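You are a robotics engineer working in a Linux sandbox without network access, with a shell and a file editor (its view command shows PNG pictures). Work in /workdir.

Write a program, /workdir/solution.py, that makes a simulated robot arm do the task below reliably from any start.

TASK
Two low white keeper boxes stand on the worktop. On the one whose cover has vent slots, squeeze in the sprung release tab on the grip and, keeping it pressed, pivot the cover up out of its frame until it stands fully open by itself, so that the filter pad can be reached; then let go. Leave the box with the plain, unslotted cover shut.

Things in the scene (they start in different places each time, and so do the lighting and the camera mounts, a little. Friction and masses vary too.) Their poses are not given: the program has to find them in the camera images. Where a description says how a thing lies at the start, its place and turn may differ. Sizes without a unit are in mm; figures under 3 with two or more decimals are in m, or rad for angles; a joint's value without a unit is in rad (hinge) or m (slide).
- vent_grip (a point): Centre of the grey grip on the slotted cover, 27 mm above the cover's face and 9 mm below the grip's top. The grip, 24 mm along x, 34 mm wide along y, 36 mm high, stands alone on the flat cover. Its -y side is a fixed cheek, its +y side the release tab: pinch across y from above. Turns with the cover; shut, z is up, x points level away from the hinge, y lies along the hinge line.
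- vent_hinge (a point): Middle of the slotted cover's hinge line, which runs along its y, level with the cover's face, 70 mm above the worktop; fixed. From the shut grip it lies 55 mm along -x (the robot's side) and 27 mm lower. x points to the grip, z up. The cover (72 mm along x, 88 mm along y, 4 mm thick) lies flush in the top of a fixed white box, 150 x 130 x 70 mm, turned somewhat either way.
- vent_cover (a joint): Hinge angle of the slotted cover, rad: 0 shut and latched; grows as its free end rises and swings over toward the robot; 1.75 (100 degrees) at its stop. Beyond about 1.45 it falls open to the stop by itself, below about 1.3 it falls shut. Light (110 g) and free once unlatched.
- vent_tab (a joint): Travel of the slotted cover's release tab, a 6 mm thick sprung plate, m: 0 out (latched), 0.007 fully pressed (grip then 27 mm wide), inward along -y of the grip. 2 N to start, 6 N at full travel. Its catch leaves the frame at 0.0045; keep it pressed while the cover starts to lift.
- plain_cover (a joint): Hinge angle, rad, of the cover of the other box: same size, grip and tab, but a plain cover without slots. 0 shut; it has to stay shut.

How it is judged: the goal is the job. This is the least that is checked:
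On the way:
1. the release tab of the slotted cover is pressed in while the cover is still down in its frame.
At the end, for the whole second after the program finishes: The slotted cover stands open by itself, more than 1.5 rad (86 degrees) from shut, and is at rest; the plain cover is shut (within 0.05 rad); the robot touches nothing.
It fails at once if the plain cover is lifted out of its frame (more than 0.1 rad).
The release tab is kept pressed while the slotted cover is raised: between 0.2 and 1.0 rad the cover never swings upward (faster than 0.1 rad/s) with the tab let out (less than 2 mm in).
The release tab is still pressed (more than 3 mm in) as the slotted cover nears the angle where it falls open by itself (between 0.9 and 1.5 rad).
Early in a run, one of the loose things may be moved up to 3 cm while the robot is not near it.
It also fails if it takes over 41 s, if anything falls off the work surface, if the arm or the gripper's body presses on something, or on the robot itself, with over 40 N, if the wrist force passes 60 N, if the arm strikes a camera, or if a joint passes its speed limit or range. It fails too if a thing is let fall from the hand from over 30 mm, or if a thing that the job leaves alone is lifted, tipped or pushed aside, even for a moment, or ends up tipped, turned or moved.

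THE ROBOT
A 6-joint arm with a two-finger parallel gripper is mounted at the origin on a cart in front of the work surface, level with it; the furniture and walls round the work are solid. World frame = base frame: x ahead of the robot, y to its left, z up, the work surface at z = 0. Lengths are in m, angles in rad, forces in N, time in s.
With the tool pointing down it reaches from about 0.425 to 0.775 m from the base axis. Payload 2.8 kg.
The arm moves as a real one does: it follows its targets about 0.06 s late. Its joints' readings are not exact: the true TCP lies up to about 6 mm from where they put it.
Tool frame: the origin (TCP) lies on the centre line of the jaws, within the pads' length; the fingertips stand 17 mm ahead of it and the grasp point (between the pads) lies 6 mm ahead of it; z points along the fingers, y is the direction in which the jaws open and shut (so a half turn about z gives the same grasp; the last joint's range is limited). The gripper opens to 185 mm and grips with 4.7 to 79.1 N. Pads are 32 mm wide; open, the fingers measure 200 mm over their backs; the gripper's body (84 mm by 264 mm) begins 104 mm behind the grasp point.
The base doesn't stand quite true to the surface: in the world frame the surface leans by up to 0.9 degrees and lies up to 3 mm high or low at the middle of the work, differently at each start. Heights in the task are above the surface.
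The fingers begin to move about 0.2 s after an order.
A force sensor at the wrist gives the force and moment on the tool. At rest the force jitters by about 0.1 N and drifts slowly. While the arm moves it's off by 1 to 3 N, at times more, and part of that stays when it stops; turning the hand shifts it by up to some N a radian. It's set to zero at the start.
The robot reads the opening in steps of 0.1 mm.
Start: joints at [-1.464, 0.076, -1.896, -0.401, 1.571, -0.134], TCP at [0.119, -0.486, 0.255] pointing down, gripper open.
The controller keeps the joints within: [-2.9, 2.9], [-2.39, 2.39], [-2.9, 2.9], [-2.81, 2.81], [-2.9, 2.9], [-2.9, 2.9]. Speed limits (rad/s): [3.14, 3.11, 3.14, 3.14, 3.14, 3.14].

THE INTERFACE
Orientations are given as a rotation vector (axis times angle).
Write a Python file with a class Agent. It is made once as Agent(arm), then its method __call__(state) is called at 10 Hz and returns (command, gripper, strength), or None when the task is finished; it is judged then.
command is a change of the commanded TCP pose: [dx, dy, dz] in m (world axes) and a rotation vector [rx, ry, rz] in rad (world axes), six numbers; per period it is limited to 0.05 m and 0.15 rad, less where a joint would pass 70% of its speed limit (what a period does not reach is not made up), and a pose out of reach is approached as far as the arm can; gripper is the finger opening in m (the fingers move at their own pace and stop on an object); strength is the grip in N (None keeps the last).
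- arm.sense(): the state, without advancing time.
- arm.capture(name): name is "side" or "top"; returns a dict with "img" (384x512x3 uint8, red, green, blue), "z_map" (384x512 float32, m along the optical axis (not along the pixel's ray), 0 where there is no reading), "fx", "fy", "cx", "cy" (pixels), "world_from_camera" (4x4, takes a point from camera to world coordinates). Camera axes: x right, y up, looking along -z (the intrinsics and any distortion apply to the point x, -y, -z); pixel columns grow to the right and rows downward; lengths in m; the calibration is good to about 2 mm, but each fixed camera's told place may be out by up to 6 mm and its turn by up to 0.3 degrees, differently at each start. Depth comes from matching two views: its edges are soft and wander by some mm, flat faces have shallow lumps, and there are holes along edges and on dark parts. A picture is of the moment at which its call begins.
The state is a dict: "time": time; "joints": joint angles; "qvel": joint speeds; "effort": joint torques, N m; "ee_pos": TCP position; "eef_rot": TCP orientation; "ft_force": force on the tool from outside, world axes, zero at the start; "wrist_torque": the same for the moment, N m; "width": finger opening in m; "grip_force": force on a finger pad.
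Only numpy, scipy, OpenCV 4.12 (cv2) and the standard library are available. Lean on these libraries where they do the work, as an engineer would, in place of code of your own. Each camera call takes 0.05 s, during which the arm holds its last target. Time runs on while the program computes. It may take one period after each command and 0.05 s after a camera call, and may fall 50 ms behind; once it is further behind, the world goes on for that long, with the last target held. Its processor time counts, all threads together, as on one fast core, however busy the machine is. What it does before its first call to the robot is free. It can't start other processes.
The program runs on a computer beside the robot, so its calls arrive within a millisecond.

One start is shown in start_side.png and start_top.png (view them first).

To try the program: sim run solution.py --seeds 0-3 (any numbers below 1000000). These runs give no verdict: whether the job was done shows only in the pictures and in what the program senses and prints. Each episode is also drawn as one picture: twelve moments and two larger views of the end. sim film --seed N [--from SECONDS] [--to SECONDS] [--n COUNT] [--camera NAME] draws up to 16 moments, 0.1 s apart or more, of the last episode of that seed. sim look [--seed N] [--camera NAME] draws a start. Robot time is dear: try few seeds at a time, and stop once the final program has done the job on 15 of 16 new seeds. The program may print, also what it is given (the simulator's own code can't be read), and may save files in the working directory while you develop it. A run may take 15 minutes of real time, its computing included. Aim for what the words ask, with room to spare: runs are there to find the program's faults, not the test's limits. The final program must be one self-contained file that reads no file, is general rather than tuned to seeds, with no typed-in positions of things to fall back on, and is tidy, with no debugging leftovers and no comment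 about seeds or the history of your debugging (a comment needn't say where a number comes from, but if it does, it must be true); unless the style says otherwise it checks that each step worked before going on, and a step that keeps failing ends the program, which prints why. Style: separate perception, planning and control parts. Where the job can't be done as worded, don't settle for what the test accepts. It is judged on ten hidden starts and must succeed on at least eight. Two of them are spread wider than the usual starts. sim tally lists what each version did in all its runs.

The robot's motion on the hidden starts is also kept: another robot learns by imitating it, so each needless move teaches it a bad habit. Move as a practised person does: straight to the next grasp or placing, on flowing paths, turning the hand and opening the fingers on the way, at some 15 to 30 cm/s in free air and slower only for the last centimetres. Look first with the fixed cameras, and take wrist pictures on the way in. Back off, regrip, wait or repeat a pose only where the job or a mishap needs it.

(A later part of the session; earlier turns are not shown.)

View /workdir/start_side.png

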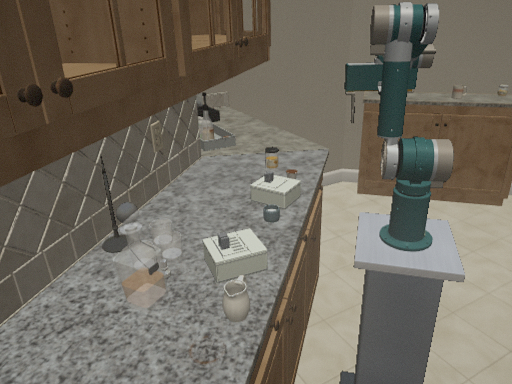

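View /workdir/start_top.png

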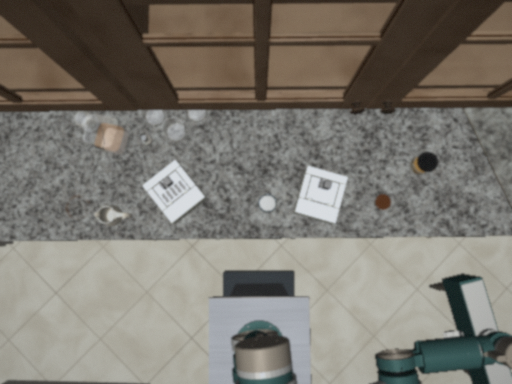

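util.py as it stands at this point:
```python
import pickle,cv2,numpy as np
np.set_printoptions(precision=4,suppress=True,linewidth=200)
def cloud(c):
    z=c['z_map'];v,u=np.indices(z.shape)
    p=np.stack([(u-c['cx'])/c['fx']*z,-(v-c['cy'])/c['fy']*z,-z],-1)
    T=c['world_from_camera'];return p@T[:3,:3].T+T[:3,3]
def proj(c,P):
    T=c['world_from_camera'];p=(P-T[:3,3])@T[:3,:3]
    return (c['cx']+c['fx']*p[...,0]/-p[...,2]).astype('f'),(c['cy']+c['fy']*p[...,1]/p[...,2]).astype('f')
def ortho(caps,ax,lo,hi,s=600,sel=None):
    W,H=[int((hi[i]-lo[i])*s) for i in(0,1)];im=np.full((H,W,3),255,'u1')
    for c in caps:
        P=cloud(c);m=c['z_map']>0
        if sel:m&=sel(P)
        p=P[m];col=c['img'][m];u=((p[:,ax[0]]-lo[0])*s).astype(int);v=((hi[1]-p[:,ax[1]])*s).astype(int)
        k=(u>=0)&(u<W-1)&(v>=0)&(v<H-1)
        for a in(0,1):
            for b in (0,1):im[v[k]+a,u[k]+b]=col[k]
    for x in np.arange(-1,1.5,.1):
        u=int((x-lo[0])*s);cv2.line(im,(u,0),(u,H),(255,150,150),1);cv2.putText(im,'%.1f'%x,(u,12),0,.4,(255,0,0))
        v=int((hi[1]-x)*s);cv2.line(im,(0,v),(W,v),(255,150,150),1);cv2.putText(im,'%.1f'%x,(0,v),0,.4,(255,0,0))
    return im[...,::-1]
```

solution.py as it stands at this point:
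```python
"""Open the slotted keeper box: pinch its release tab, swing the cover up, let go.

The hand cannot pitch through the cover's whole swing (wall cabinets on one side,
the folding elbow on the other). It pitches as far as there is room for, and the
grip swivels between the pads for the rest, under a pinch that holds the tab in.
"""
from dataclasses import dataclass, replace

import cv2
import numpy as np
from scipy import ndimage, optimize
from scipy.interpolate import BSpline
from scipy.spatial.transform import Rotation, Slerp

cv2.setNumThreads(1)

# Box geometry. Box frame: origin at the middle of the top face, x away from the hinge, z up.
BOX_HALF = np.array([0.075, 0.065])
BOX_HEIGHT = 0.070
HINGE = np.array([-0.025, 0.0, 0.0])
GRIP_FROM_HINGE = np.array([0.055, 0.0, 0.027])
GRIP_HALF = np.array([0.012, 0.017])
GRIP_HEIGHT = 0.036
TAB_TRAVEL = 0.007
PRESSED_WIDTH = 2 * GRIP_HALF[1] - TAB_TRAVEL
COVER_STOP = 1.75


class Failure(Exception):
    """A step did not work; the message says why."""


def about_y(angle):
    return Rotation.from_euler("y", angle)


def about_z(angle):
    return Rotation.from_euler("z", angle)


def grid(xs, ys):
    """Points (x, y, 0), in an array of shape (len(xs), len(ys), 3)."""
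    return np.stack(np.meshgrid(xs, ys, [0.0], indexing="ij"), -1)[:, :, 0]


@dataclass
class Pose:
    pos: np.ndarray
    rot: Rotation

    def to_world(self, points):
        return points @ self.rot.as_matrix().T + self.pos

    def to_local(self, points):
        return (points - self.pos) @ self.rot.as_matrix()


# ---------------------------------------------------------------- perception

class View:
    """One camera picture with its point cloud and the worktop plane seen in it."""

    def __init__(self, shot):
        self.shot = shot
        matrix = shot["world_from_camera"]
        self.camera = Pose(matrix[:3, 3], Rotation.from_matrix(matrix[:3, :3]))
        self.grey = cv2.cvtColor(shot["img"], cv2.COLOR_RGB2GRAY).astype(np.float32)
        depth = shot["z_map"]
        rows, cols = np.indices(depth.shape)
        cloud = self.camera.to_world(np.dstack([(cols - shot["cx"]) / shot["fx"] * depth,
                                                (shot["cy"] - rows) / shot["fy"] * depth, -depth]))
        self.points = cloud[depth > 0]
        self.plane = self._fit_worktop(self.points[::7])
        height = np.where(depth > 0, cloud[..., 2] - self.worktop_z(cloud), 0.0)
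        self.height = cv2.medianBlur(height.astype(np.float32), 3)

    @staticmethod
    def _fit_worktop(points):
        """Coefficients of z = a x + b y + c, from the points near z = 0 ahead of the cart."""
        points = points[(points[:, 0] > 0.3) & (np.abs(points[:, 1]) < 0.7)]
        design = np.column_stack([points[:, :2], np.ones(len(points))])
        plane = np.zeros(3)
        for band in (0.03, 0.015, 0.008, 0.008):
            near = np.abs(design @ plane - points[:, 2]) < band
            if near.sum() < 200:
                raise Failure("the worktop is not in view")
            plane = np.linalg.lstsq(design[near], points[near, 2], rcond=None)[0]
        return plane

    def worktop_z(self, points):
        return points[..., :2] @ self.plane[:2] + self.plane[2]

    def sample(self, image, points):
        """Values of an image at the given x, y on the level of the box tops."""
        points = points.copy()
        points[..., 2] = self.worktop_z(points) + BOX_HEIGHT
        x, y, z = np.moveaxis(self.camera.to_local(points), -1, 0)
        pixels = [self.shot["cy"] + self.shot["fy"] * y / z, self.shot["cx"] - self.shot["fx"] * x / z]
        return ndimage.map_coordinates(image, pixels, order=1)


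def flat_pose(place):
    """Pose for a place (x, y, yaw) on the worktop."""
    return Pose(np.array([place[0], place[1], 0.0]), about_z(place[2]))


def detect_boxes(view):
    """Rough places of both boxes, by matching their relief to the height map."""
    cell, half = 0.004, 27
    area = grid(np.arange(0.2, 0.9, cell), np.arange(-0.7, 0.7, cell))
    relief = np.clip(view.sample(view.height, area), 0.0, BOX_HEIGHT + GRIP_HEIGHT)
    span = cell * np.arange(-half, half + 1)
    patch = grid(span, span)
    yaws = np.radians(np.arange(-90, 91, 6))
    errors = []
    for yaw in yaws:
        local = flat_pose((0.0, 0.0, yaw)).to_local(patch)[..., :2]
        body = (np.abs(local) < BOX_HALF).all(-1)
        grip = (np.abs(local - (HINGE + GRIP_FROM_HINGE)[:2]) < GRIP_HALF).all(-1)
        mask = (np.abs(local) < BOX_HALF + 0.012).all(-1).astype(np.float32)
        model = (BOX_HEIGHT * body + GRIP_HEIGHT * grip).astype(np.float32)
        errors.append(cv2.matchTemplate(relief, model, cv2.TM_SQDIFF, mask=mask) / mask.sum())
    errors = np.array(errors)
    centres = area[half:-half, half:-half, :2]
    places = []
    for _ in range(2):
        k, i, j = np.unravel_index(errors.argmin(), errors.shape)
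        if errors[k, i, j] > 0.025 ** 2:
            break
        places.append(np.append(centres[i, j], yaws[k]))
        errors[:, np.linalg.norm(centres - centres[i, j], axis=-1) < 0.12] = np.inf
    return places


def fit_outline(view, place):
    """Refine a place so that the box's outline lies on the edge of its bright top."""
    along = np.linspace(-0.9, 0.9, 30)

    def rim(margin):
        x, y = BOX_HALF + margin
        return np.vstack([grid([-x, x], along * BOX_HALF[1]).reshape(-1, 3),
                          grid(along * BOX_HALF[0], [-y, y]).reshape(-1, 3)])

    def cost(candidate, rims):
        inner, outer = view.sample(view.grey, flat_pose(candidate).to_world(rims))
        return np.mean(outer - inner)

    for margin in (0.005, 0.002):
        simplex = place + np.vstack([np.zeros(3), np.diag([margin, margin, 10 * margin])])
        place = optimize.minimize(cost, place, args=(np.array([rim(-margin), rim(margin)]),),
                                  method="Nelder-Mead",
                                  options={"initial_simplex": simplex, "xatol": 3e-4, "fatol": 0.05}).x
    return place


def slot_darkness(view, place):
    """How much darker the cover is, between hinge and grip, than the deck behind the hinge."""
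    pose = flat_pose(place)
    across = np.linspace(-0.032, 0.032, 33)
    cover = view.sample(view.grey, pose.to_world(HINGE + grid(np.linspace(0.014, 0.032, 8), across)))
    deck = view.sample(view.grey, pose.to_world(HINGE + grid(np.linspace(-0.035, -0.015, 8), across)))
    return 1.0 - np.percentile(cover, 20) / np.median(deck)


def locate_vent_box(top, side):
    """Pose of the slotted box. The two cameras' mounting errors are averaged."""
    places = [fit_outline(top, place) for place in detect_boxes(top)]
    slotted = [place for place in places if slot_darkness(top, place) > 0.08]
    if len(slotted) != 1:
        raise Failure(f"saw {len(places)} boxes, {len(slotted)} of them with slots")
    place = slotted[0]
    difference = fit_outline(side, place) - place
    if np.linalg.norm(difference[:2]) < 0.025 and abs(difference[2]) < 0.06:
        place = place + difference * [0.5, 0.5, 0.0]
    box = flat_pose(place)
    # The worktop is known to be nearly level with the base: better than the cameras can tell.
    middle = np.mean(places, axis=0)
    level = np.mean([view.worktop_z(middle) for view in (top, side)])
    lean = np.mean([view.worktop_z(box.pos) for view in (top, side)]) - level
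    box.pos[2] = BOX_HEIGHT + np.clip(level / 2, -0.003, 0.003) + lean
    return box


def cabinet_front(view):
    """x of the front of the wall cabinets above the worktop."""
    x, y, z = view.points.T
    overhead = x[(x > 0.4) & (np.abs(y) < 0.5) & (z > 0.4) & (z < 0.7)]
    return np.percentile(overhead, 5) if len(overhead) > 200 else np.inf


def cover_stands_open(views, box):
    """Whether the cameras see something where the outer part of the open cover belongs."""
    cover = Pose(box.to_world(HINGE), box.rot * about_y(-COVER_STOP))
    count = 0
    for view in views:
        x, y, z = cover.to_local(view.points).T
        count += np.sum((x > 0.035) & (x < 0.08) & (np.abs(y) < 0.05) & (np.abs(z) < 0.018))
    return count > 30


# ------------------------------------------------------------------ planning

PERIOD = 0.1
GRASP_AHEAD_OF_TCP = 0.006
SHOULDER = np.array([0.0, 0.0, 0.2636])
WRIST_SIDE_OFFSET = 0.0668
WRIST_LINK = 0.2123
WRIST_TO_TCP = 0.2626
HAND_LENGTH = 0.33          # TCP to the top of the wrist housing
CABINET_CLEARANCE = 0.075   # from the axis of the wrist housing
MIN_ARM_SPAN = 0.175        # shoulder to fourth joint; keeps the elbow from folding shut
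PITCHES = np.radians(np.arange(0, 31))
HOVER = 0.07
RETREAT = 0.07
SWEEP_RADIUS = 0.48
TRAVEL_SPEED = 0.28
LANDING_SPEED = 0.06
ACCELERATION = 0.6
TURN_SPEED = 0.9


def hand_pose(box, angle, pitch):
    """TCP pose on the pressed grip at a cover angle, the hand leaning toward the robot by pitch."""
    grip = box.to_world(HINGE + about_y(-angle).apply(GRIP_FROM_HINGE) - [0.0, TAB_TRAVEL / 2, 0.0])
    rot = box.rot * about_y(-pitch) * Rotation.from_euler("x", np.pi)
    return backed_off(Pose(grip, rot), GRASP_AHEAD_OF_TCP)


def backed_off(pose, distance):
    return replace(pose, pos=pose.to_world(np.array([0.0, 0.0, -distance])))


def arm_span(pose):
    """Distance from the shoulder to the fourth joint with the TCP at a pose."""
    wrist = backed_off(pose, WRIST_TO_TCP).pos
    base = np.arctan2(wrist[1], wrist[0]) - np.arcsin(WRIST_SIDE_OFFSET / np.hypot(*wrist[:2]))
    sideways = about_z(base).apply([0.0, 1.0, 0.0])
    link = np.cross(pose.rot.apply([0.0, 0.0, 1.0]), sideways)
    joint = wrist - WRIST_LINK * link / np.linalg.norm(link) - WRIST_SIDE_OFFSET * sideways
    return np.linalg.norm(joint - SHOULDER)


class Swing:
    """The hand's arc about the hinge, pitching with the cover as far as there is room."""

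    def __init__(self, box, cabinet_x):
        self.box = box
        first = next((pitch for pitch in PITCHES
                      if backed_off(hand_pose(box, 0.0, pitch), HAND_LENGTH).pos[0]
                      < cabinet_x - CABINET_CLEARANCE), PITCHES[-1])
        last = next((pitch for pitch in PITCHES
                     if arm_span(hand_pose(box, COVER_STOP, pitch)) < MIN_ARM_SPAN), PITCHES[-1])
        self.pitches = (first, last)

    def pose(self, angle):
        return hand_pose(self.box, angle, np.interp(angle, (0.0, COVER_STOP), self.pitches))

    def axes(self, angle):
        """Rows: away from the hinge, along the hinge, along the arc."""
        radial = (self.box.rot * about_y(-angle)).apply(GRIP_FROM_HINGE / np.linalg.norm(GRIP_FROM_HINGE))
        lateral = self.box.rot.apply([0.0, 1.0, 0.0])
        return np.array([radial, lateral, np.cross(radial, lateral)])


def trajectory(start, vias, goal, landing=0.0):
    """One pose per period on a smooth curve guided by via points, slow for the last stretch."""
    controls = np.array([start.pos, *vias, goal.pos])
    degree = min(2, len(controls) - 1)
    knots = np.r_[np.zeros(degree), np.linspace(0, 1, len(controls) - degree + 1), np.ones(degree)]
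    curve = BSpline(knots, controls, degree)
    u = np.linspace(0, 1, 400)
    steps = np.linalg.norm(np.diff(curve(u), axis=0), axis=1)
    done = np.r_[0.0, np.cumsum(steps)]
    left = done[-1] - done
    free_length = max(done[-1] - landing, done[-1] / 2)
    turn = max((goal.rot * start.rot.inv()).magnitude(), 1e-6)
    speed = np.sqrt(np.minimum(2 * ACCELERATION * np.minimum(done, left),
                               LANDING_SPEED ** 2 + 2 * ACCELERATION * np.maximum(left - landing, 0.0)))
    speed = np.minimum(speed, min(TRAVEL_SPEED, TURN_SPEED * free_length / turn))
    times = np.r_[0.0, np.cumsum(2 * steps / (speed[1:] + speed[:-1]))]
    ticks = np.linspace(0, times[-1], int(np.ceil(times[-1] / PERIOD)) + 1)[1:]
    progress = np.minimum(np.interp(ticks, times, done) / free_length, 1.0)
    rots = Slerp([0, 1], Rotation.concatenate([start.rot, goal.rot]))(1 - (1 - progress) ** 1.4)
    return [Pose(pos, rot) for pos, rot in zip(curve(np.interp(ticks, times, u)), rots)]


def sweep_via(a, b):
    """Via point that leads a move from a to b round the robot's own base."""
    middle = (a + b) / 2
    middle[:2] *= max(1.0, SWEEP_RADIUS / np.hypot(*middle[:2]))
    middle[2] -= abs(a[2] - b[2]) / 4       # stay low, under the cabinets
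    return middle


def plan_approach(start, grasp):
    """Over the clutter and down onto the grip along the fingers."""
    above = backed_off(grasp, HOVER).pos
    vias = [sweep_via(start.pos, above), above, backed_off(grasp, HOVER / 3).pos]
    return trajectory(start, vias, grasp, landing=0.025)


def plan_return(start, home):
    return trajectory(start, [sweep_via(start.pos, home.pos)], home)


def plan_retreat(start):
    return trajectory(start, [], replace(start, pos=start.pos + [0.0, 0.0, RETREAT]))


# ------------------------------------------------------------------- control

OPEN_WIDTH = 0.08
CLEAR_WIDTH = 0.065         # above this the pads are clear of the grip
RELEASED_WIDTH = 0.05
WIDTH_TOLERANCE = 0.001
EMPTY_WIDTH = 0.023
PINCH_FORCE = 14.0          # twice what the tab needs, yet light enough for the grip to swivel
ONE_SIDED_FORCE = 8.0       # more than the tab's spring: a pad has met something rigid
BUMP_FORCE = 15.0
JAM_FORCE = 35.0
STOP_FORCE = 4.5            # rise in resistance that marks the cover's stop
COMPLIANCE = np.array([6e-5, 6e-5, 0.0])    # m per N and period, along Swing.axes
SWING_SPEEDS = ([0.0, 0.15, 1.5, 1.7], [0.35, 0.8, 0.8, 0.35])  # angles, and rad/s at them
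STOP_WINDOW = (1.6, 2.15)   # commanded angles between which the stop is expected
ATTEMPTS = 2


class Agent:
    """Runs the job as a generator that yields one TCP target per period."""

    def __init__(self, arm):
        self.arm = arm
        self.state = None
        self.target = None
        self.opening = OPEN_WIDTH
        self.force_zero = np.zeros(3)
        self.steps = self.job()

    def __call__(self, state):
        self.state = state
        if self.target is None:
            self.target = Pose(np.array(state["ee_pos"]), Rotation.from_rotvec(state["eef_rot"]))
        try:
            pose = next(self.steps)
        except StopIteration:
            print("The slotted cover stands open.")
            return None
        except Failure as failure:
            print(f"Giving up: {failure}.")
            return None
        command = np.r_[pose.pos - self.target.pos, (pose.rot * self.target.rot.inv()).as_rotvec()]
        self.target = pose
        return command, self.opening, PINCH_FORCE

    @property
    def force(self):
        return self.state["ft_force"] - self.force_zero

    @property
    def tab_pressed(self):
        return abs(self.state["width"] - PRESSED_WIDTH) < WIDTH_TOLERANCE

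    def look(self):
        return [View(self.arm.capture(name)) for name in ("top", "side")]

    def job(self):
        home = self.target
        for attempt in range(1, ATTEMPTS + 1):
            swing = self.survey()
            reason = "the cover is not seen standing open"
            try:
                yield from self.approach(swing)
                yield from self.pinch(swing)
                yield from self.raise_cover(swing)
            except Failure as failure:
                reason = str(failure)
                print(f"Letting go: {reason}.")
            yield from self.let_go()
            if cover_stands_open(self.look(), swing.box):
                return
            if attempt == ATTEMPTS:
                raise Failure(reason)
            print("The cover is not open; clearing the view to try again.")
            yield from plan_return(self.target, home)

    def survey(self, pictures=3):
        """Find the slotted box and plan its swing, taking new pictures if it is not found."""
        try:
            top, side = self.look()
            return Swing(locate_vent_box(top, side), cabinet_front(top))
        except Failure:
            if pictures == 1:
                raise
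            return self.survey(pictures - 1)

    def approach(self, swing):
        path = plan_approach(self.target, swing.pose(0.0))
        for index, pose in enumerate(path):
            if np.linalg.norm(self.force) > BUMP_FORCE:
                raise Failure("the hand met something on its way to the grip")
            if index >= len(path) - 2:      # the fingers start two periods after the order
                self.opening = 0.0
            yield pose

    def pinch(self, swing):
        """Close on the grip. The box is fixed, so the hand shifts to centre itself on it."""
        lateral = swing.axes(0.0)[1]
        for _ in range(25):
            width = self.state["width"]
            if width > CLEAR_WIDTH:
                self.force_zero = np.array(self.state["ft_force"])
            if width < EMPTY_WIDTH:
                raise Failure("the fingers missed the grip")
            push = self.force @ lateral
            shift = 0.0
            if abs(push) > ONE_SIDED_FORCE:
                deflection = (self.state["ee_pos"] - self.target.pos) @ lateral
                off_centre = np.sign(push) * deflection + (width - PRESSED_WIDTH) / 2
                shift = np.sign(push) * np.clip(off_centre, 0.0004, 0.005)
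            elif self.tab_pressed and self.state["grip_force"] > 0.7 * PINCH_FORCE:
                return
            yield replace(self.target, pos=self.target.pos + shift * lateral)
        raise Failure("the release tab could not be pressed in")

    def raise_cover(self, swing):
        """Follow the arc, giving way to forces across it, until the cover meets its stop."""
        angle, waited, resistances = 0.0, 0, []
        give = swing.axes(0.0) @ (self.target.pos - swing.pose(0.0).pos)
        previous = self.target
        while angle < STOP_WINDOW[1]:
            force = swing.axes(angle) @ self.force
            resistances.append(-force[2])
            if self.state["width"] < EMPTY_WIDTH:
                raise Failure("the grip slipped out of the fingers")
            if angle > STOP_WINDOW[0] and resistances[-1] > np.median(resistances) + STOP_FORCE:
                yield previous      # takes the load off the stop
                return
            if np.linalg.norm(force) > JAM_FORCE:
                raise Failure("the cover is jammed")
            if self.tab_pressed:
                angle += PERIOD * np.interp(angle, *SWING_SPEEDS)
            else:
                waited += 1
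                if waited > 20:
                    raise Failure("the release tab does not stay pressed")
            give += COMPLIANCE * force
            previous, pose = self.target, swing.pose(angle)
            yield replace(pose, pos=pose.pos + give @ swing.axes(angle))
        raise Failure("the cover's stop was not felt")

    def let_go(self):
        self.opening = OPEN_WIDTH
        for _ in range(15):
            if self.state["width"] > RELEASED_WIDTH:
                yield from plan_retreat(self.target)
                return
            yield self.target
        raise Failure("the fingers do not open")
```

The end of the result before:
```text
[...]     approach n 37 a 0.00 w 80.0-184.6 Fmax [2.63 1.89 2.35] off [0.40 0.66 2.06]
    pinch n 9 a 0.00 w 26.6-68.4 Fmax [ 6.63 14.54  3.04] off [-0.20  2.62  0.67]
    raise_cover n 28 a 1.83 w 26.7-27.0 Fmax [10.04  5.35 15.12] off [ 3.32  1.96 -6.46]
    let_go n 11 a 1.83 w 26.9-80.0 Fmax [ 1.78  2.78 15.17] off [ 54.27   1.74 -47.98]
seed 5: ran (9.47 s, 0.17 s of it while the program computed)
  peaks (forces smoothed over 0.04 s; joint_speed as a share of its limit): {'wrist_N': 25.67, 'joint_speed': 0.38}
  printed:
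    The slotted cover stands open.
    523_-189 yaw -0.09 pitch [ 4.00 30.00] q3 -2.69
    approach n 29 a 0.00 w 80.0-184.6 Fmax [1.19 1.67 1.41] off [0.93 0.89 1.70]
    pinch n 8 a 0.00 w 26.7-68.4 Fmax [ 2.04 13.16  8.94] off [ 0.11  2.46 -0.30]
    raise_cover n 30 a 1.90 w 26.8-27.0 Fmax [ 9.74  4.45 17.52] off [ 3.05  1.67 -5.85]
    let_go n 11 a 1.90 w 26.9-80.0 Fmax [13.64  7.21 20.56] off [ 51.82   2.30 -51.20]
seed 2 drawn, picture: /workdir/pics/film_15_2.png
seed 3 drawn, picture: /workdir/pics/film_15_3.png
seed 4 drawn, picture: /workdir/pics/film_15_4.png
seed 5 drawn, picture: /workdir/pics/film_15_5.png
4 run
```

```bash
cd /workdir; cat > show.py <<'E'
from util import *
import sys
np.set_printoptions(precision=1)
for k in sys.argv[1:]:
    print(k)
    for r in pickle.load(open(f'data/run_{k}.pkl','rb'))[0][:-6]:
        if r[0]!='approach':print(r[0],'%.1f %.2f %.1f'%r[1:4],r[4],r[5])
E
python3 show.py 440_170 494_-111 523_-189; sim film --seed 2 --from 3.5 --to 9.5 --n 12 --camera side
```

View /workdir/pics/film_15_3.png

```text
440_170
pinch 4.1 0.00 68.4 [ 0.5 -0.4 -0.2] [-0.7 -0.   0.2]
pinch 4.2 0.00 50.5 [0.  0.  0.9] [-0.3 -0.3  0.2]
pinch 4.3 0.00 32.3 [-13.4 -24.7  25.5] [-0.1 -3.  -0.4]
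pinch 4.4 0.00 27.0 [ -5.5 -16.1  29.5] [-0.  -5.9 -0.8]
pinch 4.5 0.00 26.8 [-0.8  3.4  5.9] [-0.1 -6.3 -0.3]
raise_cover 4.6 0.03 26.8 [ 0.2  6.8 -2.3] [-0.1 -6.4 -2. ]
raise_cover 4.7 0.08 26.7 [-1.3  8.3 -3.3] [-0.1 -6.4 -2.5]
raise_cover 4.8 0.14 26.8 [-0.7  4.5 -4.3] [-0.  -6.4 -3.1]
raise_cover 4.9 0.22 26.8 [-0.8  3.4 -4.1] [ 0.  -6.4 -3.7]
raise_cover 5.0 0.30 26.8 [-2.   0.7 -4.2] [ 0.2 -6.4 -3.3]
raise_cover 5.1 0.38 26.9 [-1.4 -1.8 -4.3] [ 0.4 -6.4 -2.9]
raise_cover 5.2 0.46 26.9 [-0.7 -4.3 -4.2] [ 0.6 -6.4 -2.9]
raise_cover 5.3 0.54 26.9 [ 0.1 -4.3 -4.2] [ 0.8 -6.4 -2.9]
raise_cover 5.4 0.62 26.9 [-0.2 -3.5 -3.9] [ 1.1 -6.5 -3. ]
raise_cover 5.5 0.70 26.9 [ 0.4 -3.8 -4.5] [ 1.4 -6.6 -3.2]
raise_cover 5.6 0.78 26.9 [ 1.1 -2.9 -4. ] [ 1.7 -6.7 -3.5]
raise_cover 5.7 0.86 26.9 [ 1.5 -3.3 -5.1] [ 2.  -6.7 -3.8]
raise_cover 5.8 0.94 26.9 [ 2.7 -3.3 -5.1] [ 2.4 -6.8 -4.2]
raise_cover 5.9 1.02 26.9 [ 3.1 -3.4 -5.5] [ 2.7 -6.8 -4.7]
raise_cover 6.0 1.10 26.9 [ 3.6 -2.5 -5.3] [ 3.1 -6.9 -5.2]
raise_cover 6.1 1.18 26.9 [ 5.3 -2.9 -5.4] [ 3.4 -7.  -5.7]
raise_cover 6.2 1.26 26.9 [ 6.2 -2.8 -6.2] [ 3.7 -7.  -6.3]
raise_cover 6.3 1.34 26.9 [ 3.2 -3.6 -6. ] [ 4.1 -7.1 -6.6]
raise_cover 6.4 1.42 26.9 [-0.8 -1.8 -4.4] [ 4.8 -7.1 -6.6]
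raise_cover 6.5 1.50 26.9 [ 3.4 -2.6 -5.6] [ 5.2 -7.2 -7.4]
raise_cover 6.6 1.58 26.9 [ 8.7 -4.5 -6.8] [ 5.2 -7.2 -8.8]
raise_cover 6.7 1.64 26.9 [13.4 -4.9 -6.6] [ 5.4 -7.2 -8.5]
raise_cover 6.8 1.69 26.9 [ 9.6 -2.7 -6.7] [ 5.6 -7.3 -7.6]
raise_cover 6.9 1.73 26.9 [ 5.8 -1.4 -6.4] [ 6.  -7.4 -6.7]
raise_cover 7.0 1.76 26.9 [ 5.4 -1.2 -5.7] [ 6.3 -7.4 -6.5]
raise_cover 7.1 1.80 26.9 [ 8.4 -1.6 -6.2] [ 6.4 -7.4 -6.5]
raise_cover 7.2 1.83 26.9 [ 4.3 -0.5 -5.8] [ 6.6 -7.4 -6.7]
raise_cover 7.3 1.87 26.9 [ 5.1 -0.9 -5.9] [ 6.9 -7.4 -6.7]
raise_cover 7.4 1.90 26.9 [ -1.6   1.1 -11.3] [ 6.9 -7.5 -8.1]
raise_cover 7.5 1.90 26.9 [  5.8   0.3 -15.2] [ 6.8 -7.5 -8. ]
let_go 7.6 1.90 26.9 [ -1.7   2.8 -15.5] [ 6.9 -7.5 -8. ]
let_go 7.7 1.90 26.9 [ -0.8   2.6 -15.8] [ 6.9 -7.5 -8. ]
let_go 7.8 1.90 38.5 [ 1.8  3.  -2.5] [ 6.7 -7.7 -6. ]
let_go 7.9 1.90 56.4 [ 0.8 -0.  -0.2] [ 6.4 -8.2 -4.6]
let_go 8.0 1.90 74.3 [ 0.6 -0.   0.4] [ 6.4 -9.4 -1.8]
494_-111
pinch 3.4 0.00 68.4 [-0.4 -0.   0.3] [-0.2  0.4  0. ]
pinch 3.5 0.00 50.5 [ 0.3 -0.4  0.8] [-0.2  0.   0.1]
pinch 3.6 0.00 31.9 [-6.8 21.2 13.3] [ 0.   1.3 -0.2]
pinch 3.7 0.00 26.5 [-1.1 13.9 20.9] [ 0.   4.2 -0.8]
pinch 3.8 0.00 26.6 [1.4 7.4 8.6] [ 0.   4.4 -0.6]
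raise_cover 3.9 0.03 26.6 [ 3.   2.9 -2.7] [-0.1  4.5 -2.2]
raise_cover 4.0 0.08 26.7 [ 1.6 -1.3 -3.7] [-0.3  4.6 -2.6]
raise_cover 4.1 0.14 26.7 [ 0.   0.6 -3.5] [-0.4  4.6 -2.5]
raise_cover 4.2 0.22 26.7 [-2.   0.3 -4.5] [-0.5  4.6 -2.6]
raise_cover 4.3 0.30 26.7 [-3.3  0.3 -3.8] [-0.6  4.6 -2.3]
raise_cover 4.4 0.38 26.6 [-4.9  0.2 -3.2] [-0.6  4.6 -2. ]
raise_cover 4.5 0.46 26.6 [-5.2  1.  -3.2] [-0.5  4.5 -1.9]
raise_cover 4.6 0.54 26.6 [-5.3  0.9 -3.3] [-0.4  4.5 -2. ]
raise_cover 4.7 0.62 26.6 [-5.3  0.8 -3.3] [-0.3  4.5 -2.1]
raise_cover 4.8 0.70 26.6 [-4.9  0.7 -3.1] [-0.2  4.5 -2.2]
raise_cover 4.9 0.78 26.6 [-4.   1.5 -3.2] [-0.1  4.5 -2.5]
raise_cover 5.0 0.86 26.6 [-3.7  1.2 -3. ] [ 0.1  4.5 -2.8]
raise_cover 5.1 0.94 26.6 [-2.3  0.5 -3.5] [ 0.2  4.5 -3.1]
raise_cover 5.2 1.02 26.6 [-1.7  1.  -3.1] [ 0.4  4.5 -3.5]
raise_cover 5.3 1.10 26.6 [-1.1  1.3 -3.3] [ 0.5  4.5 -4. ]
raise_cover 5.4 1.18 26.6 [-0.6  1.4 -3.6] [ 0.8  4.5 -4.4]
raise_cover 5.5 1.26 26.6 [-5.9  1.  -2.1] [ 1.2  4.5 -4.4]
raise_cover 5.6 1.34 26.6 [-4.8  1.1 -2.3] [ 1.6  4.5 -4.8]
raise_cover 5.7 1.42 26.6 [ 0.1  2.6 -3.1] [ 1.8  4.5 -6.1]
raise_cover 5.8 1.50 26.6 [ 3.8  3.3 -4.2] [ 1.9  4.4 -7.4]
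raise_cover 5.9 1.58 26.6 [ 7.1  4.9 -4.6] [ 2.   4.4 -8.5]
raise_cover 6.0 1.64 26.6 [11.8  4.7 -5.8] [ 2.2  4.4 -8.5]
raise_cover 6.1 1.69 26.6 [11.   3.7 -5.5] [ 2.4  4.5 -8. ]
raise_cover 6.2 1.73 26.6 [ 8.4  1.9 -5.2] [ 2.8  4.5 -7.3]
raise_cover 6.3 1.76 26.7 [ 7.   1.5 -4.7] [ 3.1  4.6 -6.9]
raise_cover 6.4 1.80 26.7 [ 8.8  1.7 -5. ] [ 3.3  4.6 -6.8]
raise_cover 6.5 1.83 26.7 [ 5.4  0.7 -4.4] [ 3.6  4.6 -6.9]
raise_cover 6.6 1.87 26.7 [ 5.6  0.8 -4.4] [ 3.9  4.6 -7. ]
raise_cover 6.7 1.90 26.7 [ 8.1  1.6 -5. ] [ 4.1  4.6 -7.2]
raise_cover 6.8 1.94 26.7 [ 8.3  1.2 -5.2] [ 4.3  4.6 -7.4]
raise_cover 6.9 1.97 26.7 [ 7.5  0.8 -4.5] [ 4.6  4.6 -7.3]
raise_cover 7.0 2.01 26.7 [ -1.7  -1.3 -10.8] [ 4.5  4.6 -8.9]
raise_cover 7.1 2.01 26.7 [  2.3  -1.5 -14.5] [ 4.5  4.6 -8.8]
let_go 7.2 2.01 26.7 [ -5.9  -4.4 -13.9] [ 4.6  4.7 -8.8]
let_go 7.3 2.01 26.7 [ -5.1  -4.5 -14.5] [ 4.6  4.7 -8.8]
let_go 7.4 2.01 38.3 [ 0.5  2.5 -2.8] [ 4.3  5.5 -7. ]
let_go 7.5 2.01 56.3 [-0.   0.  -0.6] [ 4.3  5.4 -5.3]
let_go 7.6 2.01 74.2 [-0.7 -0.3  0. ] [ 4.2  6.7 -2.6]
523_-189
pinch 3.3 0.00 68.4 [-0.4  0.6 -0.1] [-0.1  0.9 -0.1]
pinch 3.4 0.00 50.5 [0.3 0.  0.4] [ 0.1  0.6 -0. ]
pinch 3.5 0.00 31.8 [ 0.5  5.8 -0.8] [ 0.   0.7 -0. ]
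pinch 3.6 0.00 26.7 [ 0.6 13.2  8.9] [ 0.1  2.3 -0.3]
pinch 3.7 0.00 26.7 [ 0.2 12.   8.9] [ 0.1  2.4 -0.3]
pinch 3.8 0.00 26.7 [1.2 8.3 7.3] [ 0.1  2.4 -0.3]
pinch 3.9 0.00 26.8 [1.6 8.1 6.9] [ 0.1  2.4 -0.3]
pinch 4.0 0.00 26.8 [2.  7.2 6.3] [ 0.1  2.5 -0.3]
raise_cover 4.1 0.03 26.8 [3.9 4.5 0.1] [ 0.1  2.5 -2. ]
raise_cover 4.2 0.08 26.9 [ 3.1 -2.8 -4.9] [-0.   2.7 -2.6]
raise_cover 4.3 0.14 27.0 [ 1.3 -2.5 -5. ] [-0.1  2.7 -2.7]
raise_cover 4.4 0.22 27.0 [ 0.5 -3.1 -5.2] [-0.2  2.6 -3. ]
raise_cover 4.5 0.30 27.0 [-0.8 -1.6 -4.8] [-0.2  2.6 -2.8]
raise_cover 4.6 0.38 27.0 [-0.6 -2.2 -5. ] [-0.2  2.5 -2.7]
raise_cover 4.7 0.46 27.0 [-1.2 -2.1 -5.5] [-0.2  2.4 -2.6]
raise_cover 4.8 0.54 27.0 [-1.8 -2.1 -4.3] [-0.1  2.3 -2.6]
raise_cover 4.9 0.62 27.0 [-2.  -1.6 -4. ] [-0.   2.3 -2.6]
raise_cover 5.0 0.70 27.0 [-2.1 -1.2 -3.9] [ 0.1  2.2 -2.6]
raise_cover 5.1 0.78 26.9 [-1.4 -0.5 -4.1] [ 0.2  2.1 -2.6]
raise_cover 5.2 0.86 26.9 [-2.2 -1.4 -4.1] [ 0.4  2.1 -2.6]
raise_cover 5.3 0.94 26.9 [-7.5 -1.2 -3.2] [ 0.8  2.  -2. ]
raise_cover 5.4 1.02 26.9 [-7.6 -1.  -2.7] [ 1.2  1.9 -1.9]
raise_cover 5.5 1.10 26.9 [-6.3 -1.  -3.4] [ 1.4  1.9 -2.5]
raise_cover 5.6 1.18 26.9 [-4.3 -0.5 -3.7] [ 1.5  1.8 -3.2]
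raise_cover 5.7 1.26 26.9 [-2.8 -0.7 -3.3] [ 1.6  1.8 -3.9]
raise_cover 5.8 1.34 26.9 [-0.5  0.4 -3.6] [ 1.8  1.7 -4.6]
raise_cover 5.9 1.42 26.9 [ 1.3  0.1 -3.6] [ 1.9  1.7 -5.3]
raise_cover 6.0 1.50 26.9 [ 2.5  0.7 -4. ] [ 1.9  1.7 -5.9]
raise_cover 6.1 1.58 26.9 [ 4.1  0.5 -4.5] [ 2.   1.6 -6.5]
raise_cover 6.2 1.64 26.9 [ 9.7  1.  -4.9] [ 2.1  1.6 -6.2]
raise_cover 6.3 1.69 26.9 [ 9.3  1.6 -4.3] [ 2.2  1.6 -5.7]
raise_cover 6.4 1.73 26.9 [ 6.3  0.7 -4.1] [ 2.4  1.6 -4.9]
raise_cover 6.5 1.76 26.9 [ 4.5  0.2 -3.8] [ 2.6  1.6 -4.5]
raise_cover 6.6 1.80 26.9 [ 7.3  0.2 -4.3] [ 2.7  1.6 -4.3]
raise_cover 6.7 1.83 26.9 [ 1.1 -0.5 -3.9] [ 2.9  1.6 -4.5]
raise_cover 6.8 1.87 26.9 [ 7.3 -0.6 -3.9] [ 3.   1.6 -4.4]
raise_cover 6.9 1.90 26.9 [ -6.1  -3.1 -14.8] [ 3.1  1.7 -5.9]
raise_cover 7.0 1.90 26.9 [ -5.   -3.6 -17.5] [ 3.1  1.7 -5.8]
let_go 7.1 1.90 26.9 [-13.6  -6.9 -19.8] [ 3.2  1.8 -5.8]
let_go 7.2 1.90 26.9 [-13.6  -7.2 -20.6] [ 3.2  1.8 -5.8]
let_go 7.3 1.90 38.5 [ 1.5  1.9 -1.9] [ 2.5  2.2 -4. ]
let_go 7.4 1.90 56.5 [ 0.1 -0.1  0.2] [ 2.2  1.8 -2.8]
let_go 7.5 1.90 74.3 [-0.5  0.   0.9] [ 2.   2.2 -1.8]
picture: /workdir/pics/part_0_2.png
```

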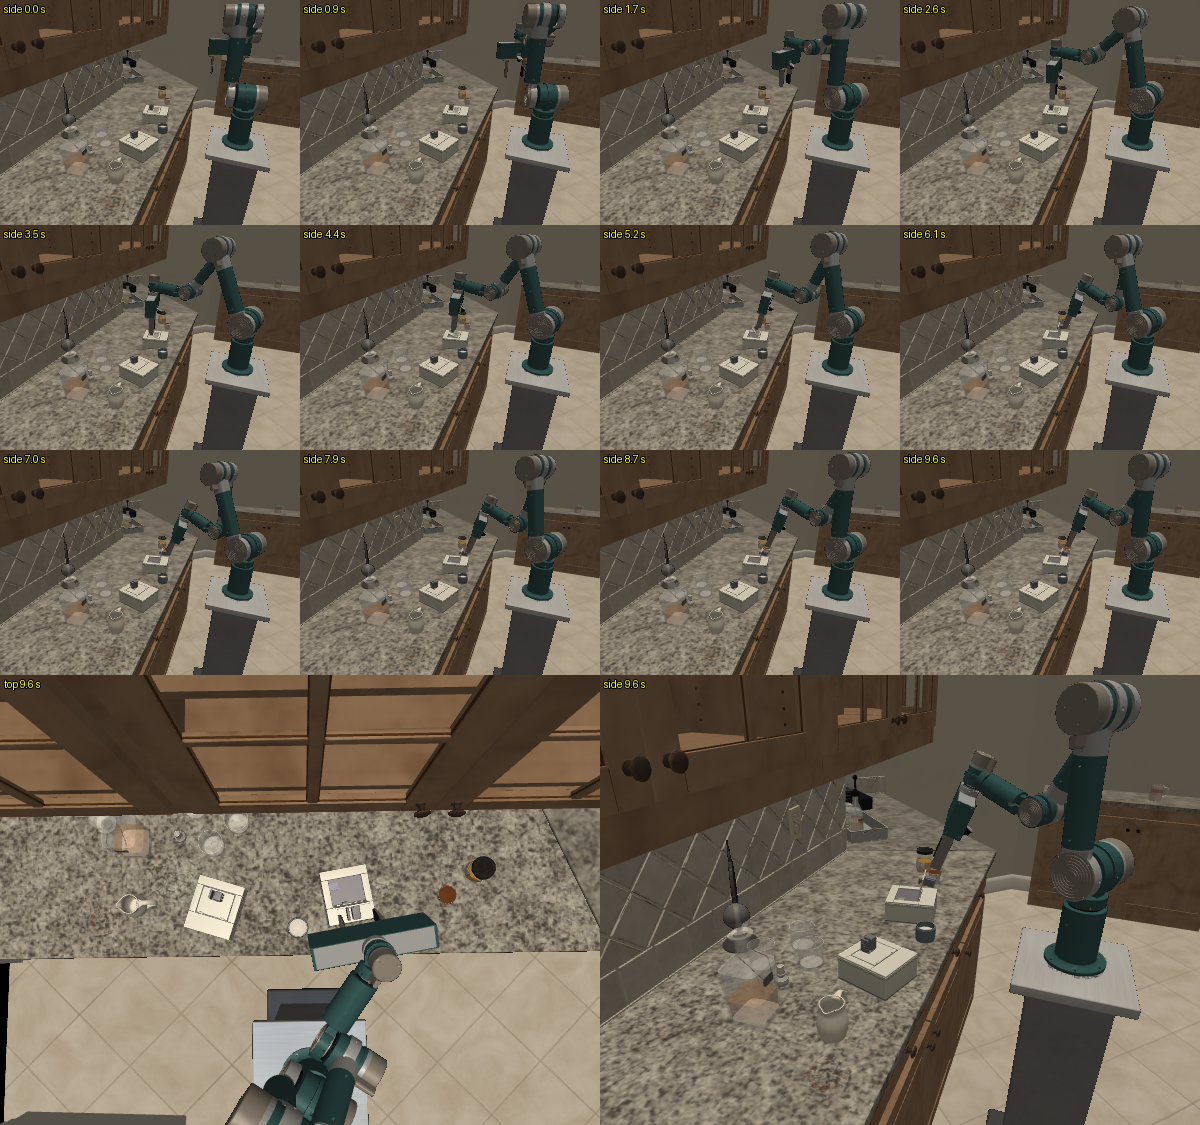

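```bash
cd /workdir; python3 - <<'E'
s=open('solution.py').read()
def r(a,b):
    global s
    assert a in s,a
    s=s.replace(a,b)
r("PINCH_FORCE = 14.0          # twice what the tab needs, yet light enough for the grip to swivel","TOUCH_FORCE = 8.0           # until the pads have met the grip\nPINCH_FORCE = 14.0          # over twice what the tab needs, yet lets the grip swivel")
r("        self.opening = OPEN_WIDTH\n        self.force_zero","        self.opening = OPEN_WIDTH\n        self.strength = TOUCH_FORCE\n        self.force_zero")
r("self.opening, PINCH_FORCE","self.opening, self.strength")
r("self.opening = 0.0\n","self.opening, self.strength = 0.0, TOUCH_FORCE\n")
r("            push = self.force @ lateral\n","            if width < 2 * GRIP_HALF[1]:\n                self.strength = PINCH_FORCE\n            push = self.force @ lateral\n")
r("0.7 * PINCH_FORCE","0.9 * TOUCH_FORCE")
r('abs(self.state["width"] - PRESSED_WIDTH) < WIDTH_TOLERANCE','EMPTY_WIDTH < self.state["width"] < PRESSED_WIDTH + WIDTH_TOLERANCE')
r("                yield previous      # takes the load off the stop","                self.opening = OPEN_WIDTH\n                yield previous      # the last step lay beyond the stop")
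r("(1.6, 2.15)","(1.6, 2.2)")
r("(x < 0.08) & (np.abs(y) < 0.05) & (np.abs(z) < 0.018))","(x < 0.07) & (np.abs(y) < 0.05) & (z > -0.018) & (z < 0.03))")
r("where the outer part of the open cover belongs","where the open cover's outer part and grip belong")
open('solution.py','w').write(s)
E
cat > inj.py <<'E'

_loc=locate_vent_box;_n=[0]
def locate_vent_box(t,s):
    b=_loc(t,s);_n[0]+=1;sg=np.sign(b.pos[1])
    b.pos=b.to_world(np.array([-.04,0,0]) if _n[0]%2 else np.array([.008*sg,.006*sg,.004]));return b
E
cat solution.py inj.py logtail.py > devf.py; sim run devf.py --seeds 6-7
cat > cnt.py <<'E'
from util import *
from solution import *
import glob
for f in sorted(glob.glob('data/run_*')):
    rows,shots,p,r=pickle.load(open(f,'rb'));box=Pose(p,Rotation.from_rotvec(r));cover = Pose(box.to_world(HINGE), box.rot * about_y(-COVER_STOP));o=[]
    for sh in shots:
        for v in sh:
            x,y,z=cover.to_local(View(v).points).T;o.append(int(np.sum((x > 0.035) & (x < 0.07) & (np.abs(y) < 0.05) & (z > -0.018) & (z < 0.03))))
    print(f,o)
E
python3 cnt.py
```

```text
seed 6: ran (18.87 s, 0.37 s of it while the program computed)
  peaks (forces smoothed over 0.04 s; joint_speed as a share of its limit): {'wrist_N': 15.59, 'joint_speed': 0.43}
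  printed:
    Letting go: the fingers missed the grip.
    The cover is not open; clearing the view to try again.
    The slotted cover stands open.
    461_180 yaw 0.32 pitch [ 0.00 14.00] q3 -2.71
    approach n 75 a 0.00 w 80.0-184.6 Fmax [2.54 1.51 2.37] off [0.40 0.76 2.00]
    pinch n 8 a 0.00 w 13.0-68.4 Fmax [0.58 3.37 0.65] off [-0.42 -1.91  0.26]
    raise_cover n 30 a 1.90 w 26.7-26.7 Fmax [12.99  5.39 13.67] off [ 9.92 -2.32 -4.78]
    let_go n 23 a 1.90 w 0.4-80.0 Fmax [ 9.84  1.81 12.57] off [ 57.35  -2.17 -51.72]
seed 7: ran (16.07 s, 0.38 s of it while the program computed)
  peaks (forces smoothed over 0.04 s; joint_speed as a share of its limit): {'wrist_N': 19.38, 'joint_speed': 0.41}
  printed:
    Letting go: the fingers missed the grip.
    The cover is not open; clearing the view to try again.
    The slotted cover stands open.
    493_-212 yaw -0.40 pitch [ 0.00 22.00] q3 -2.69
    approach n 54 a 0.00 w 80.0-184.6 Fmax [1.35 2.57 1.66] off [0.74 0.84 1.76]
    pinch n 9 a 0.00 w 13.0-68.4 Fmax [ 1.83 17.36  0.61] off [-0.12  4.69 -0.12]
    raise_cover n 32 a 1.97 w 26.6-26.8 Fmax [14.11  5.21 12.63] off [-2.42  4.06 -5.43]
    let_go n 23 a 1.97 w 0.4-80.0 Fmax [ 9.49  2.44 14.02] off [ 42.95   4.90 -55.10]
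seed 6 drawn, picture: /workdir/pics/film_17_6.png
seed 7 drawn, picture: /workdir/pics/film_17_7.png
2 run
data/run_440_170.pkl [0, 0, 212, 172]
data/run_461_180.pkl [0, 0, 4, 0, 0, 0, 135, 102]
data/run_493_-212.pkl [0, 0, 7, 0, 0, 0, 145, 120]
data/run_494_-111.pkl [0, 0, 166, 64]
data/run_497_126.pkl [0, 0, 169, 159]
data/run_523_-189.pkl [0, 0, 153, 100]
```

View /workdir/pics/film_17_6.png

```bash
cd /workdir; python3 show.py 461_180 493_-212 | grep -A4 pinch; sed -n '140,275p' solution.py
```

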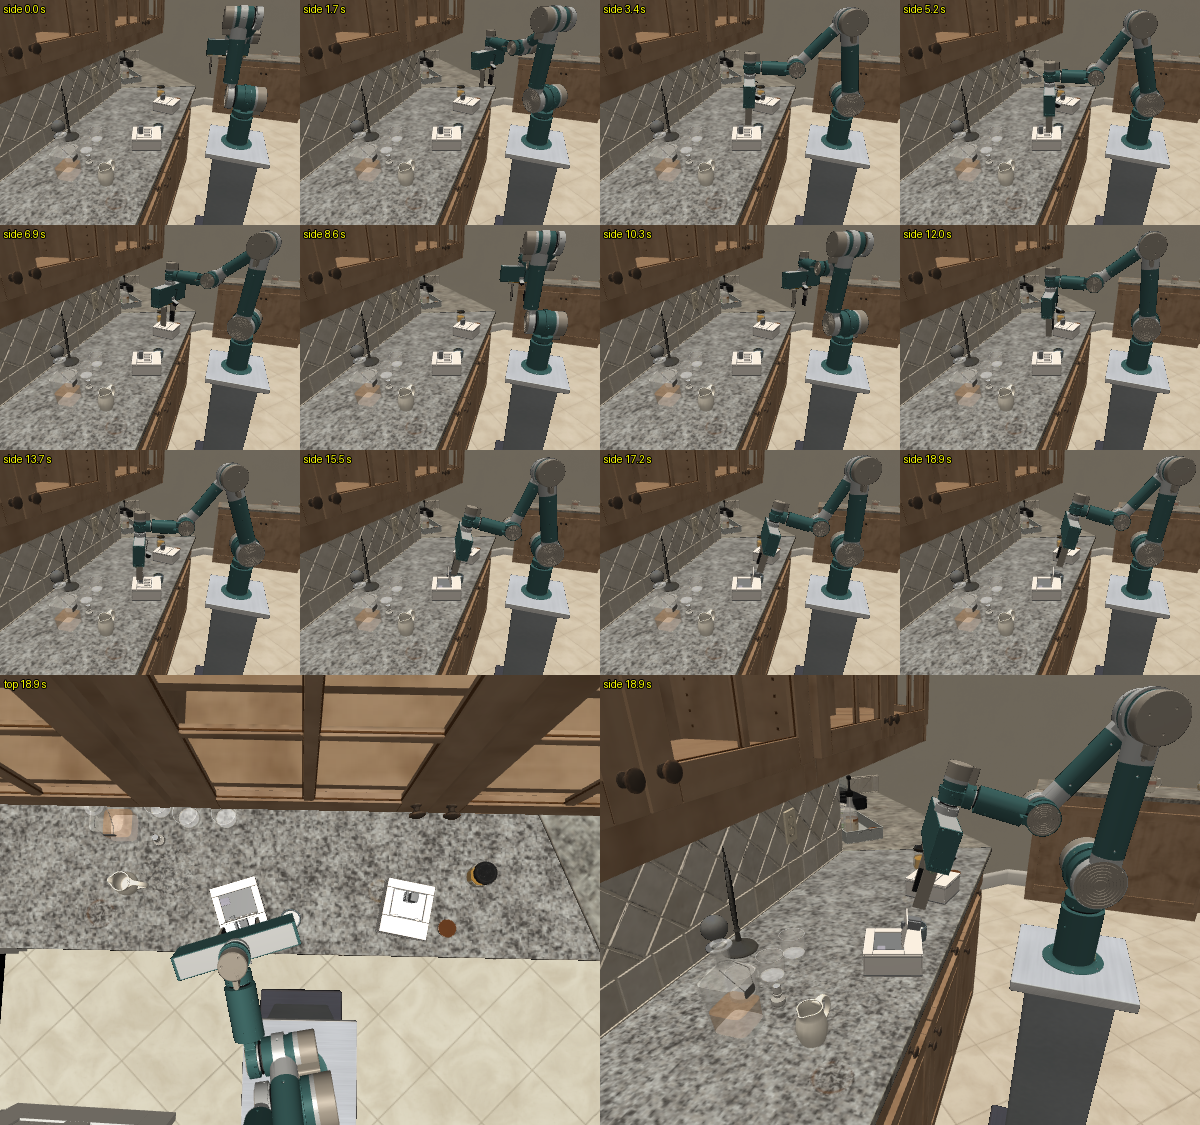

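```text
pinch 4.1 0.00 68.4 [ 0.2 -0.3  0.6] [-0.7  0.3  0.2]
pinch 4.2 0.00 50.5 [ 0.5 -0.   0.3] [-0.4 -0.   0.3]
pinch 4.3 0.00 31.7 [0.6 0.1 0.3] [-0.4 -0.2  0.3]
pinch 4.4 0.00 13.0 [ 0.6 -0.1  0.4] [-0.4 -0.3  0.3]
let_go 4.5 0.00 1.7 [ 0.4 -0.   0.3] [-0.4 -0.4  0.3]
let_go 4.6 0.00 0.4 [ 0.6 -0.1  0.4] [-0.4 -0.4  0.3]
let_go 4.7 0.00 12.1 [ 0.4 -0.1  0.4] [-0.4 -0.4  0.3]
let_go 4.8 0.00 30.0 [ 0.5 -0.1  0.4] [-0.4 -0.4  0.3]
--
pinch 13.2 0.00 68.4 [0.2 0.6 0.4] [-0.7  0.3  0.2]
pinch 13.3 0.00 50.5 [ 0.1 -0.   0.7] [-0.4 -0.1  0.2]
pinch 13.4 0.00 31.8 [0.3 3.4 0.4] [-0.4 -0.1  0.2]
pinch 13.5 0.00 26.7 [ 0.  -2.9 -0.1] [-0.4 -1.9  0.3]
raise_cover 13.6 0.03 26.7 [ 0.4 -3.8 -1.6] [-0.4 -1.9 -1.6]
raise_cover 13.7 0.08 26.7 [ 0.3 -4.3 -3.2] [-0.5 -1.9 -2.1]
raise_cover 13.8 0.14 26.7 [-0.5 -4.5 -2.6] [-0.4 -1.9 -2. ]
raise_cover 13.9 0.22 26.7 [-1.4 -5.4 -2.8] [-0.3 -1.9 -2.3]
--
pinch 3.1 0.00 68.4 [0.  0.2 0. ] [-0.4  0.2  0. ]
pinch 3.2 0.00 50.5 [0.3 0.1 0.4] [-0.2 -0.1  0.1]
pinch 3.3 0.00 31.7 [0.3 0.1 0.6] [-0.2 -0.3  0.1]
pinch 3.4 0.00 13.0 [0.3 0.2 0.6] [-0.2 -0.3  0.1]
let_go 3.5 0.00 1.7 [0.3 0.1 0.5] [-0.2 -0.4  0.1]
let_go 3.6 0.00 0.4 [0.3 0.1 0.5] [-0.2 -0.4  0.1]
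let_go 3.7 0.00 12.1 [0.4 0.1 0.5] [-0.2 -0.4  0.1]
let_go 3.8 0.00 30.0 [0.3 0.1 0.5] [-0.2 -0.4  0.1]
--
pinch 10.1 0.00 68.4 [-0.1 -0.   0.2] [-0.3  0.3 -0. ]
pinch 10.2 0.00 50.5 [0.4 0.8 0.5] [-0.1  0.   0. ]
pinch 10.3 0.00 32.6 [-1.8 17.4 -0.3] [-0.1  1.6 -0.1]
pinch 10.4 0.00 26.5 [1.  9.5 0. ] [-0.1  4.5 -0.2]
pinch 10.5 0.00 26.6 [ 1.6  5.4 -0.1] [-0.1  4.7 -0.1]
raise_cover 10.6 0.03 26.6 [ 1.3  5.2 -0.3] [-0.1  4.7 -2.1]
raise_cover 10.7 0.08 26.7 [ 1.7  3.1 -2.7] [-0.4  4.7 -3.1]
raise_cover 10.8 0.14 26.7 [-0.2  1.9 -3.2] [-0.7  4.8 -3.2]
raise_cover 10.9 0.22 26.7 [-3.2 -1.  -3.5] [-0.9  4.8 -3.2]
        x, y = BOX_HALF + margin
        return np.vstack([grid([-x, x], along * BOX_HALF[1]).reshape(-1, 3),
                          grid(along * BOX_HALF[0], [-y, y]).reshape(-1, 3)])

    def cost(candidate, rims):
        inner, outer = view.sample(view.grey, flat_pose(candidate).to_world(rims))
        return np.mean(outer - inner)

    for margin in (0.005, 0.002):
        simplex = place + np.vstack([np.zeros(3), np.diag([margin, margin, 10 * margin])])
        place = optimize.minimize(cost, place, args=(np.array([rim(-margin), rim(margin)]),),
                                  method="Nelder-Mead",
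                                  options={"initial_simplex": simplex, "xatol": 3e-4, "fatol": 0.05}).x
    return place


def slot_darkness(view, place):
    """How much darker the cover is, between hinge and grip, than the deck behind the hinge."""
    pose = flat_pose(place)
    across = np.linspace(-0.032, 0.032, 33)
    cover = view.sample(view.grey, pose.to_world(HINGE + grid(np.linspace(0.014, 0.032, 8), across)))
    deck = view.sample(view.grey, pose.to_world(HINGE + grid(np.linspace(-0.035, -0.015, 8), across)))
    return 1.0 - np.percentile(cover, 20) / np.median(deck)


def locate_vent_box(top, side):
    """Pose of the slotted box. The two cameras' mounting errors are averaged."""
    places = [fit_outline(top, place) for place in detect_boxes(top)]
    slotted = [place for place in places if slot_darkness(top, place) > 0.08]
    if len(slotted) != 1:
        raise Failure(f"saw {len(places)} boxes, {len(slotted)} of them with slots")
    place = slotted[0]
    difference = fit_outline(side, place) - place
    if np.linalg.norm(difference[:2]) < 0.025 and abs(difference[2]) < 0.06:
        place = place + difference * [0.5, 0.5, 0.0]
    box = flat_pose(place)
    # The worktop is known to be nearly level with the base: better than the cameras can tell.
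    middle = np.mean(places, axis=0)
    level = np.mean([view.worktop_z(middle) for view in (top, side)])
    lean = np.mean([view.worktop_z(box.pos) for view in (top, side)]) - level
    box.pos[2] = BOX_HEIGHT + np.clip(level / 2, -0.003, 0.003) + lean
    return box


def cabinet_front(view):
    """x of the front of the wall cabinets above the worktop."""
    x, y, z = view.points.T
    overhead = x[(x > 0.4) & (np.abs(y) < 0.5) & (z > 0.4) & (z < 0.7)]
    return np.percentile(overhead, 5) if len(overhead) > 200 else np.inf


def cover_stands_open(views, box):
    """Whether the cameras see something where the open cover's outer part and grip belong."""
    cover = Pose(box.to_world(HINGE), box.rot * about_y(-COVER_STOP))
    count = 0
    for view in views:
        x, y, z = cover.to_local(view.points).T
        count += np.sum((x > 0.035) & (x < 0.07) & (np.abs(y) < 0.05) & (z > -0.018) & (z < 0.03))
    return count > 30


# ------------------------------------------------------------------ planning

PERIOD = 0.1
GRASP_AHEAD_OF_TCP = 0.006
SHOULDER = np.array([0.0, 0.0, 0.2636])
WRIST_SIDE_OFFSET = 0.0668
WRIST_LINK = 0.2123
WRIST_TO_TCP = 0.2626
HAND_LENGTH = 0.33          # TCP to the top of the wrist housing
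CABINET_CLEARANCE = 0.075   # from the axis of the wrist housing
MIN_ARM_SPAN = 0.175        # shoulder to fourth joint; keeps the elbow from folding shut
PITCHES = np.radians(np.arange(0, 31))
HOVER = 0.07
RETREAT = 0.07
SWEEP_RADIUS = 0.48
TRAVEL_SPEED = 0.28
LANDING_SPEED = 0.06
ACCELERATION = 0.6
TURN_SPEED = 0.9


def hand_pose(box, angle, pitch):
    """TCP pose on the pressed grip at a cover angle, the hand leaning toward the robot by pitch."""
    grip = box.to_world(HINGE + about_y(-angle).apply(GRIP_FROM_HINGE) - [0.0, TAB_TRAVEL / 2, 0.0])
    rot = box.rot * about_y(-pitch) * Rotation.from_euler("x", np.pi)
    return backed_off(Pose(grip, rot), GRASP_AHEAD_OF_TCP)


def backed_off(pose, distance):
    return replace(pose, pos=pose.to_world(np.array([0.0, 0.0, -distance])))


def arm_span(pose):
    """Distance from the shoulder to the fourth joint with the TCP at a pose."""
    wrist = backed_off(pose, WRIST_TO_TCP).pos
    base = np.arctan2(wrist[1], wrist[0]) - np.arcsin(WRIST_SIDE_OFFSET / np.hypot(*wrist[:2]))
    sideways = about_z(base).apply([0.0, 1.0, 0.0])
    link = np.cross(pose.rot.apply([0.0, 0.0, 1.0]), sideways)
    joint = wrist - WRIST_LINK * link / np.linalg.norm(link) - WRIST_SIDE_OFFSET * sideways
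    return np.linalg.norm(joint - SHOULDER)


class Swing:
    """The hand's arc about the hinge, pitching with the cover as far as there is room."""

    def __init__(self, box, cabinet_x):
        self.box = box
        first = next((pitch for pitch in PITCHES
                      if backed_off(hand_pose(box, 0.0, pitch), HAND_LENGTH).pos[0]
                      < cabinet_x - CABINET_CLEARANCE), PITCHES[-1])
        last = next((pitch for pitch in PITCHES
                     if arm_span(hand_pose(box, COVER_STOP, pitch)) < MIN_ARM_SPAN), PITCHES[-1])
        self.pitches = (first, last)

    def pose(self, angle):
        return hand_pose(self.box, angle, np.interp(angle, (0.0, COVER_STOP), self.pitches))

    def axes(self, angle):
        """Rows: away from the hinge, along the hinge, along the arc."""
        radial = (self.box.rot * about_y(-angle)).apply(GRIP_FROM_HINGE / np.linalg.norm(GRIP_FROM_HINGE))
        lateral = self.box.rot.apply([0.0, 1.0, 0.0])
        return np.array([radial, lateral, np.cross(radial, lateral)])


def trajectory(start, vias, goal, landing=0.0):
    """One pose per period on a smooth curve guided by via points, slow for the last stretch."""
    controls = np.array([start.pos, *vias, goal.pos])
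    degree = min(2, len(controls) - 1)
    knots = np.r_[np.zeros(degree), np.linspace(0, 1, len(controls) - degree + 1), np.ones(degree)]
    curve = BSpline(knots, controls, degree)
    u = np.linspace(0, 1, 400)
    steps = np.linalg.norm(np.diff(curve(u), axis=0), axis=1)
    done = np.r_[0.0, np.cumsum(steps)]
    left = done[-1] - done
    free_length = max(done[-1] - landing, done[-1] / 2)
```

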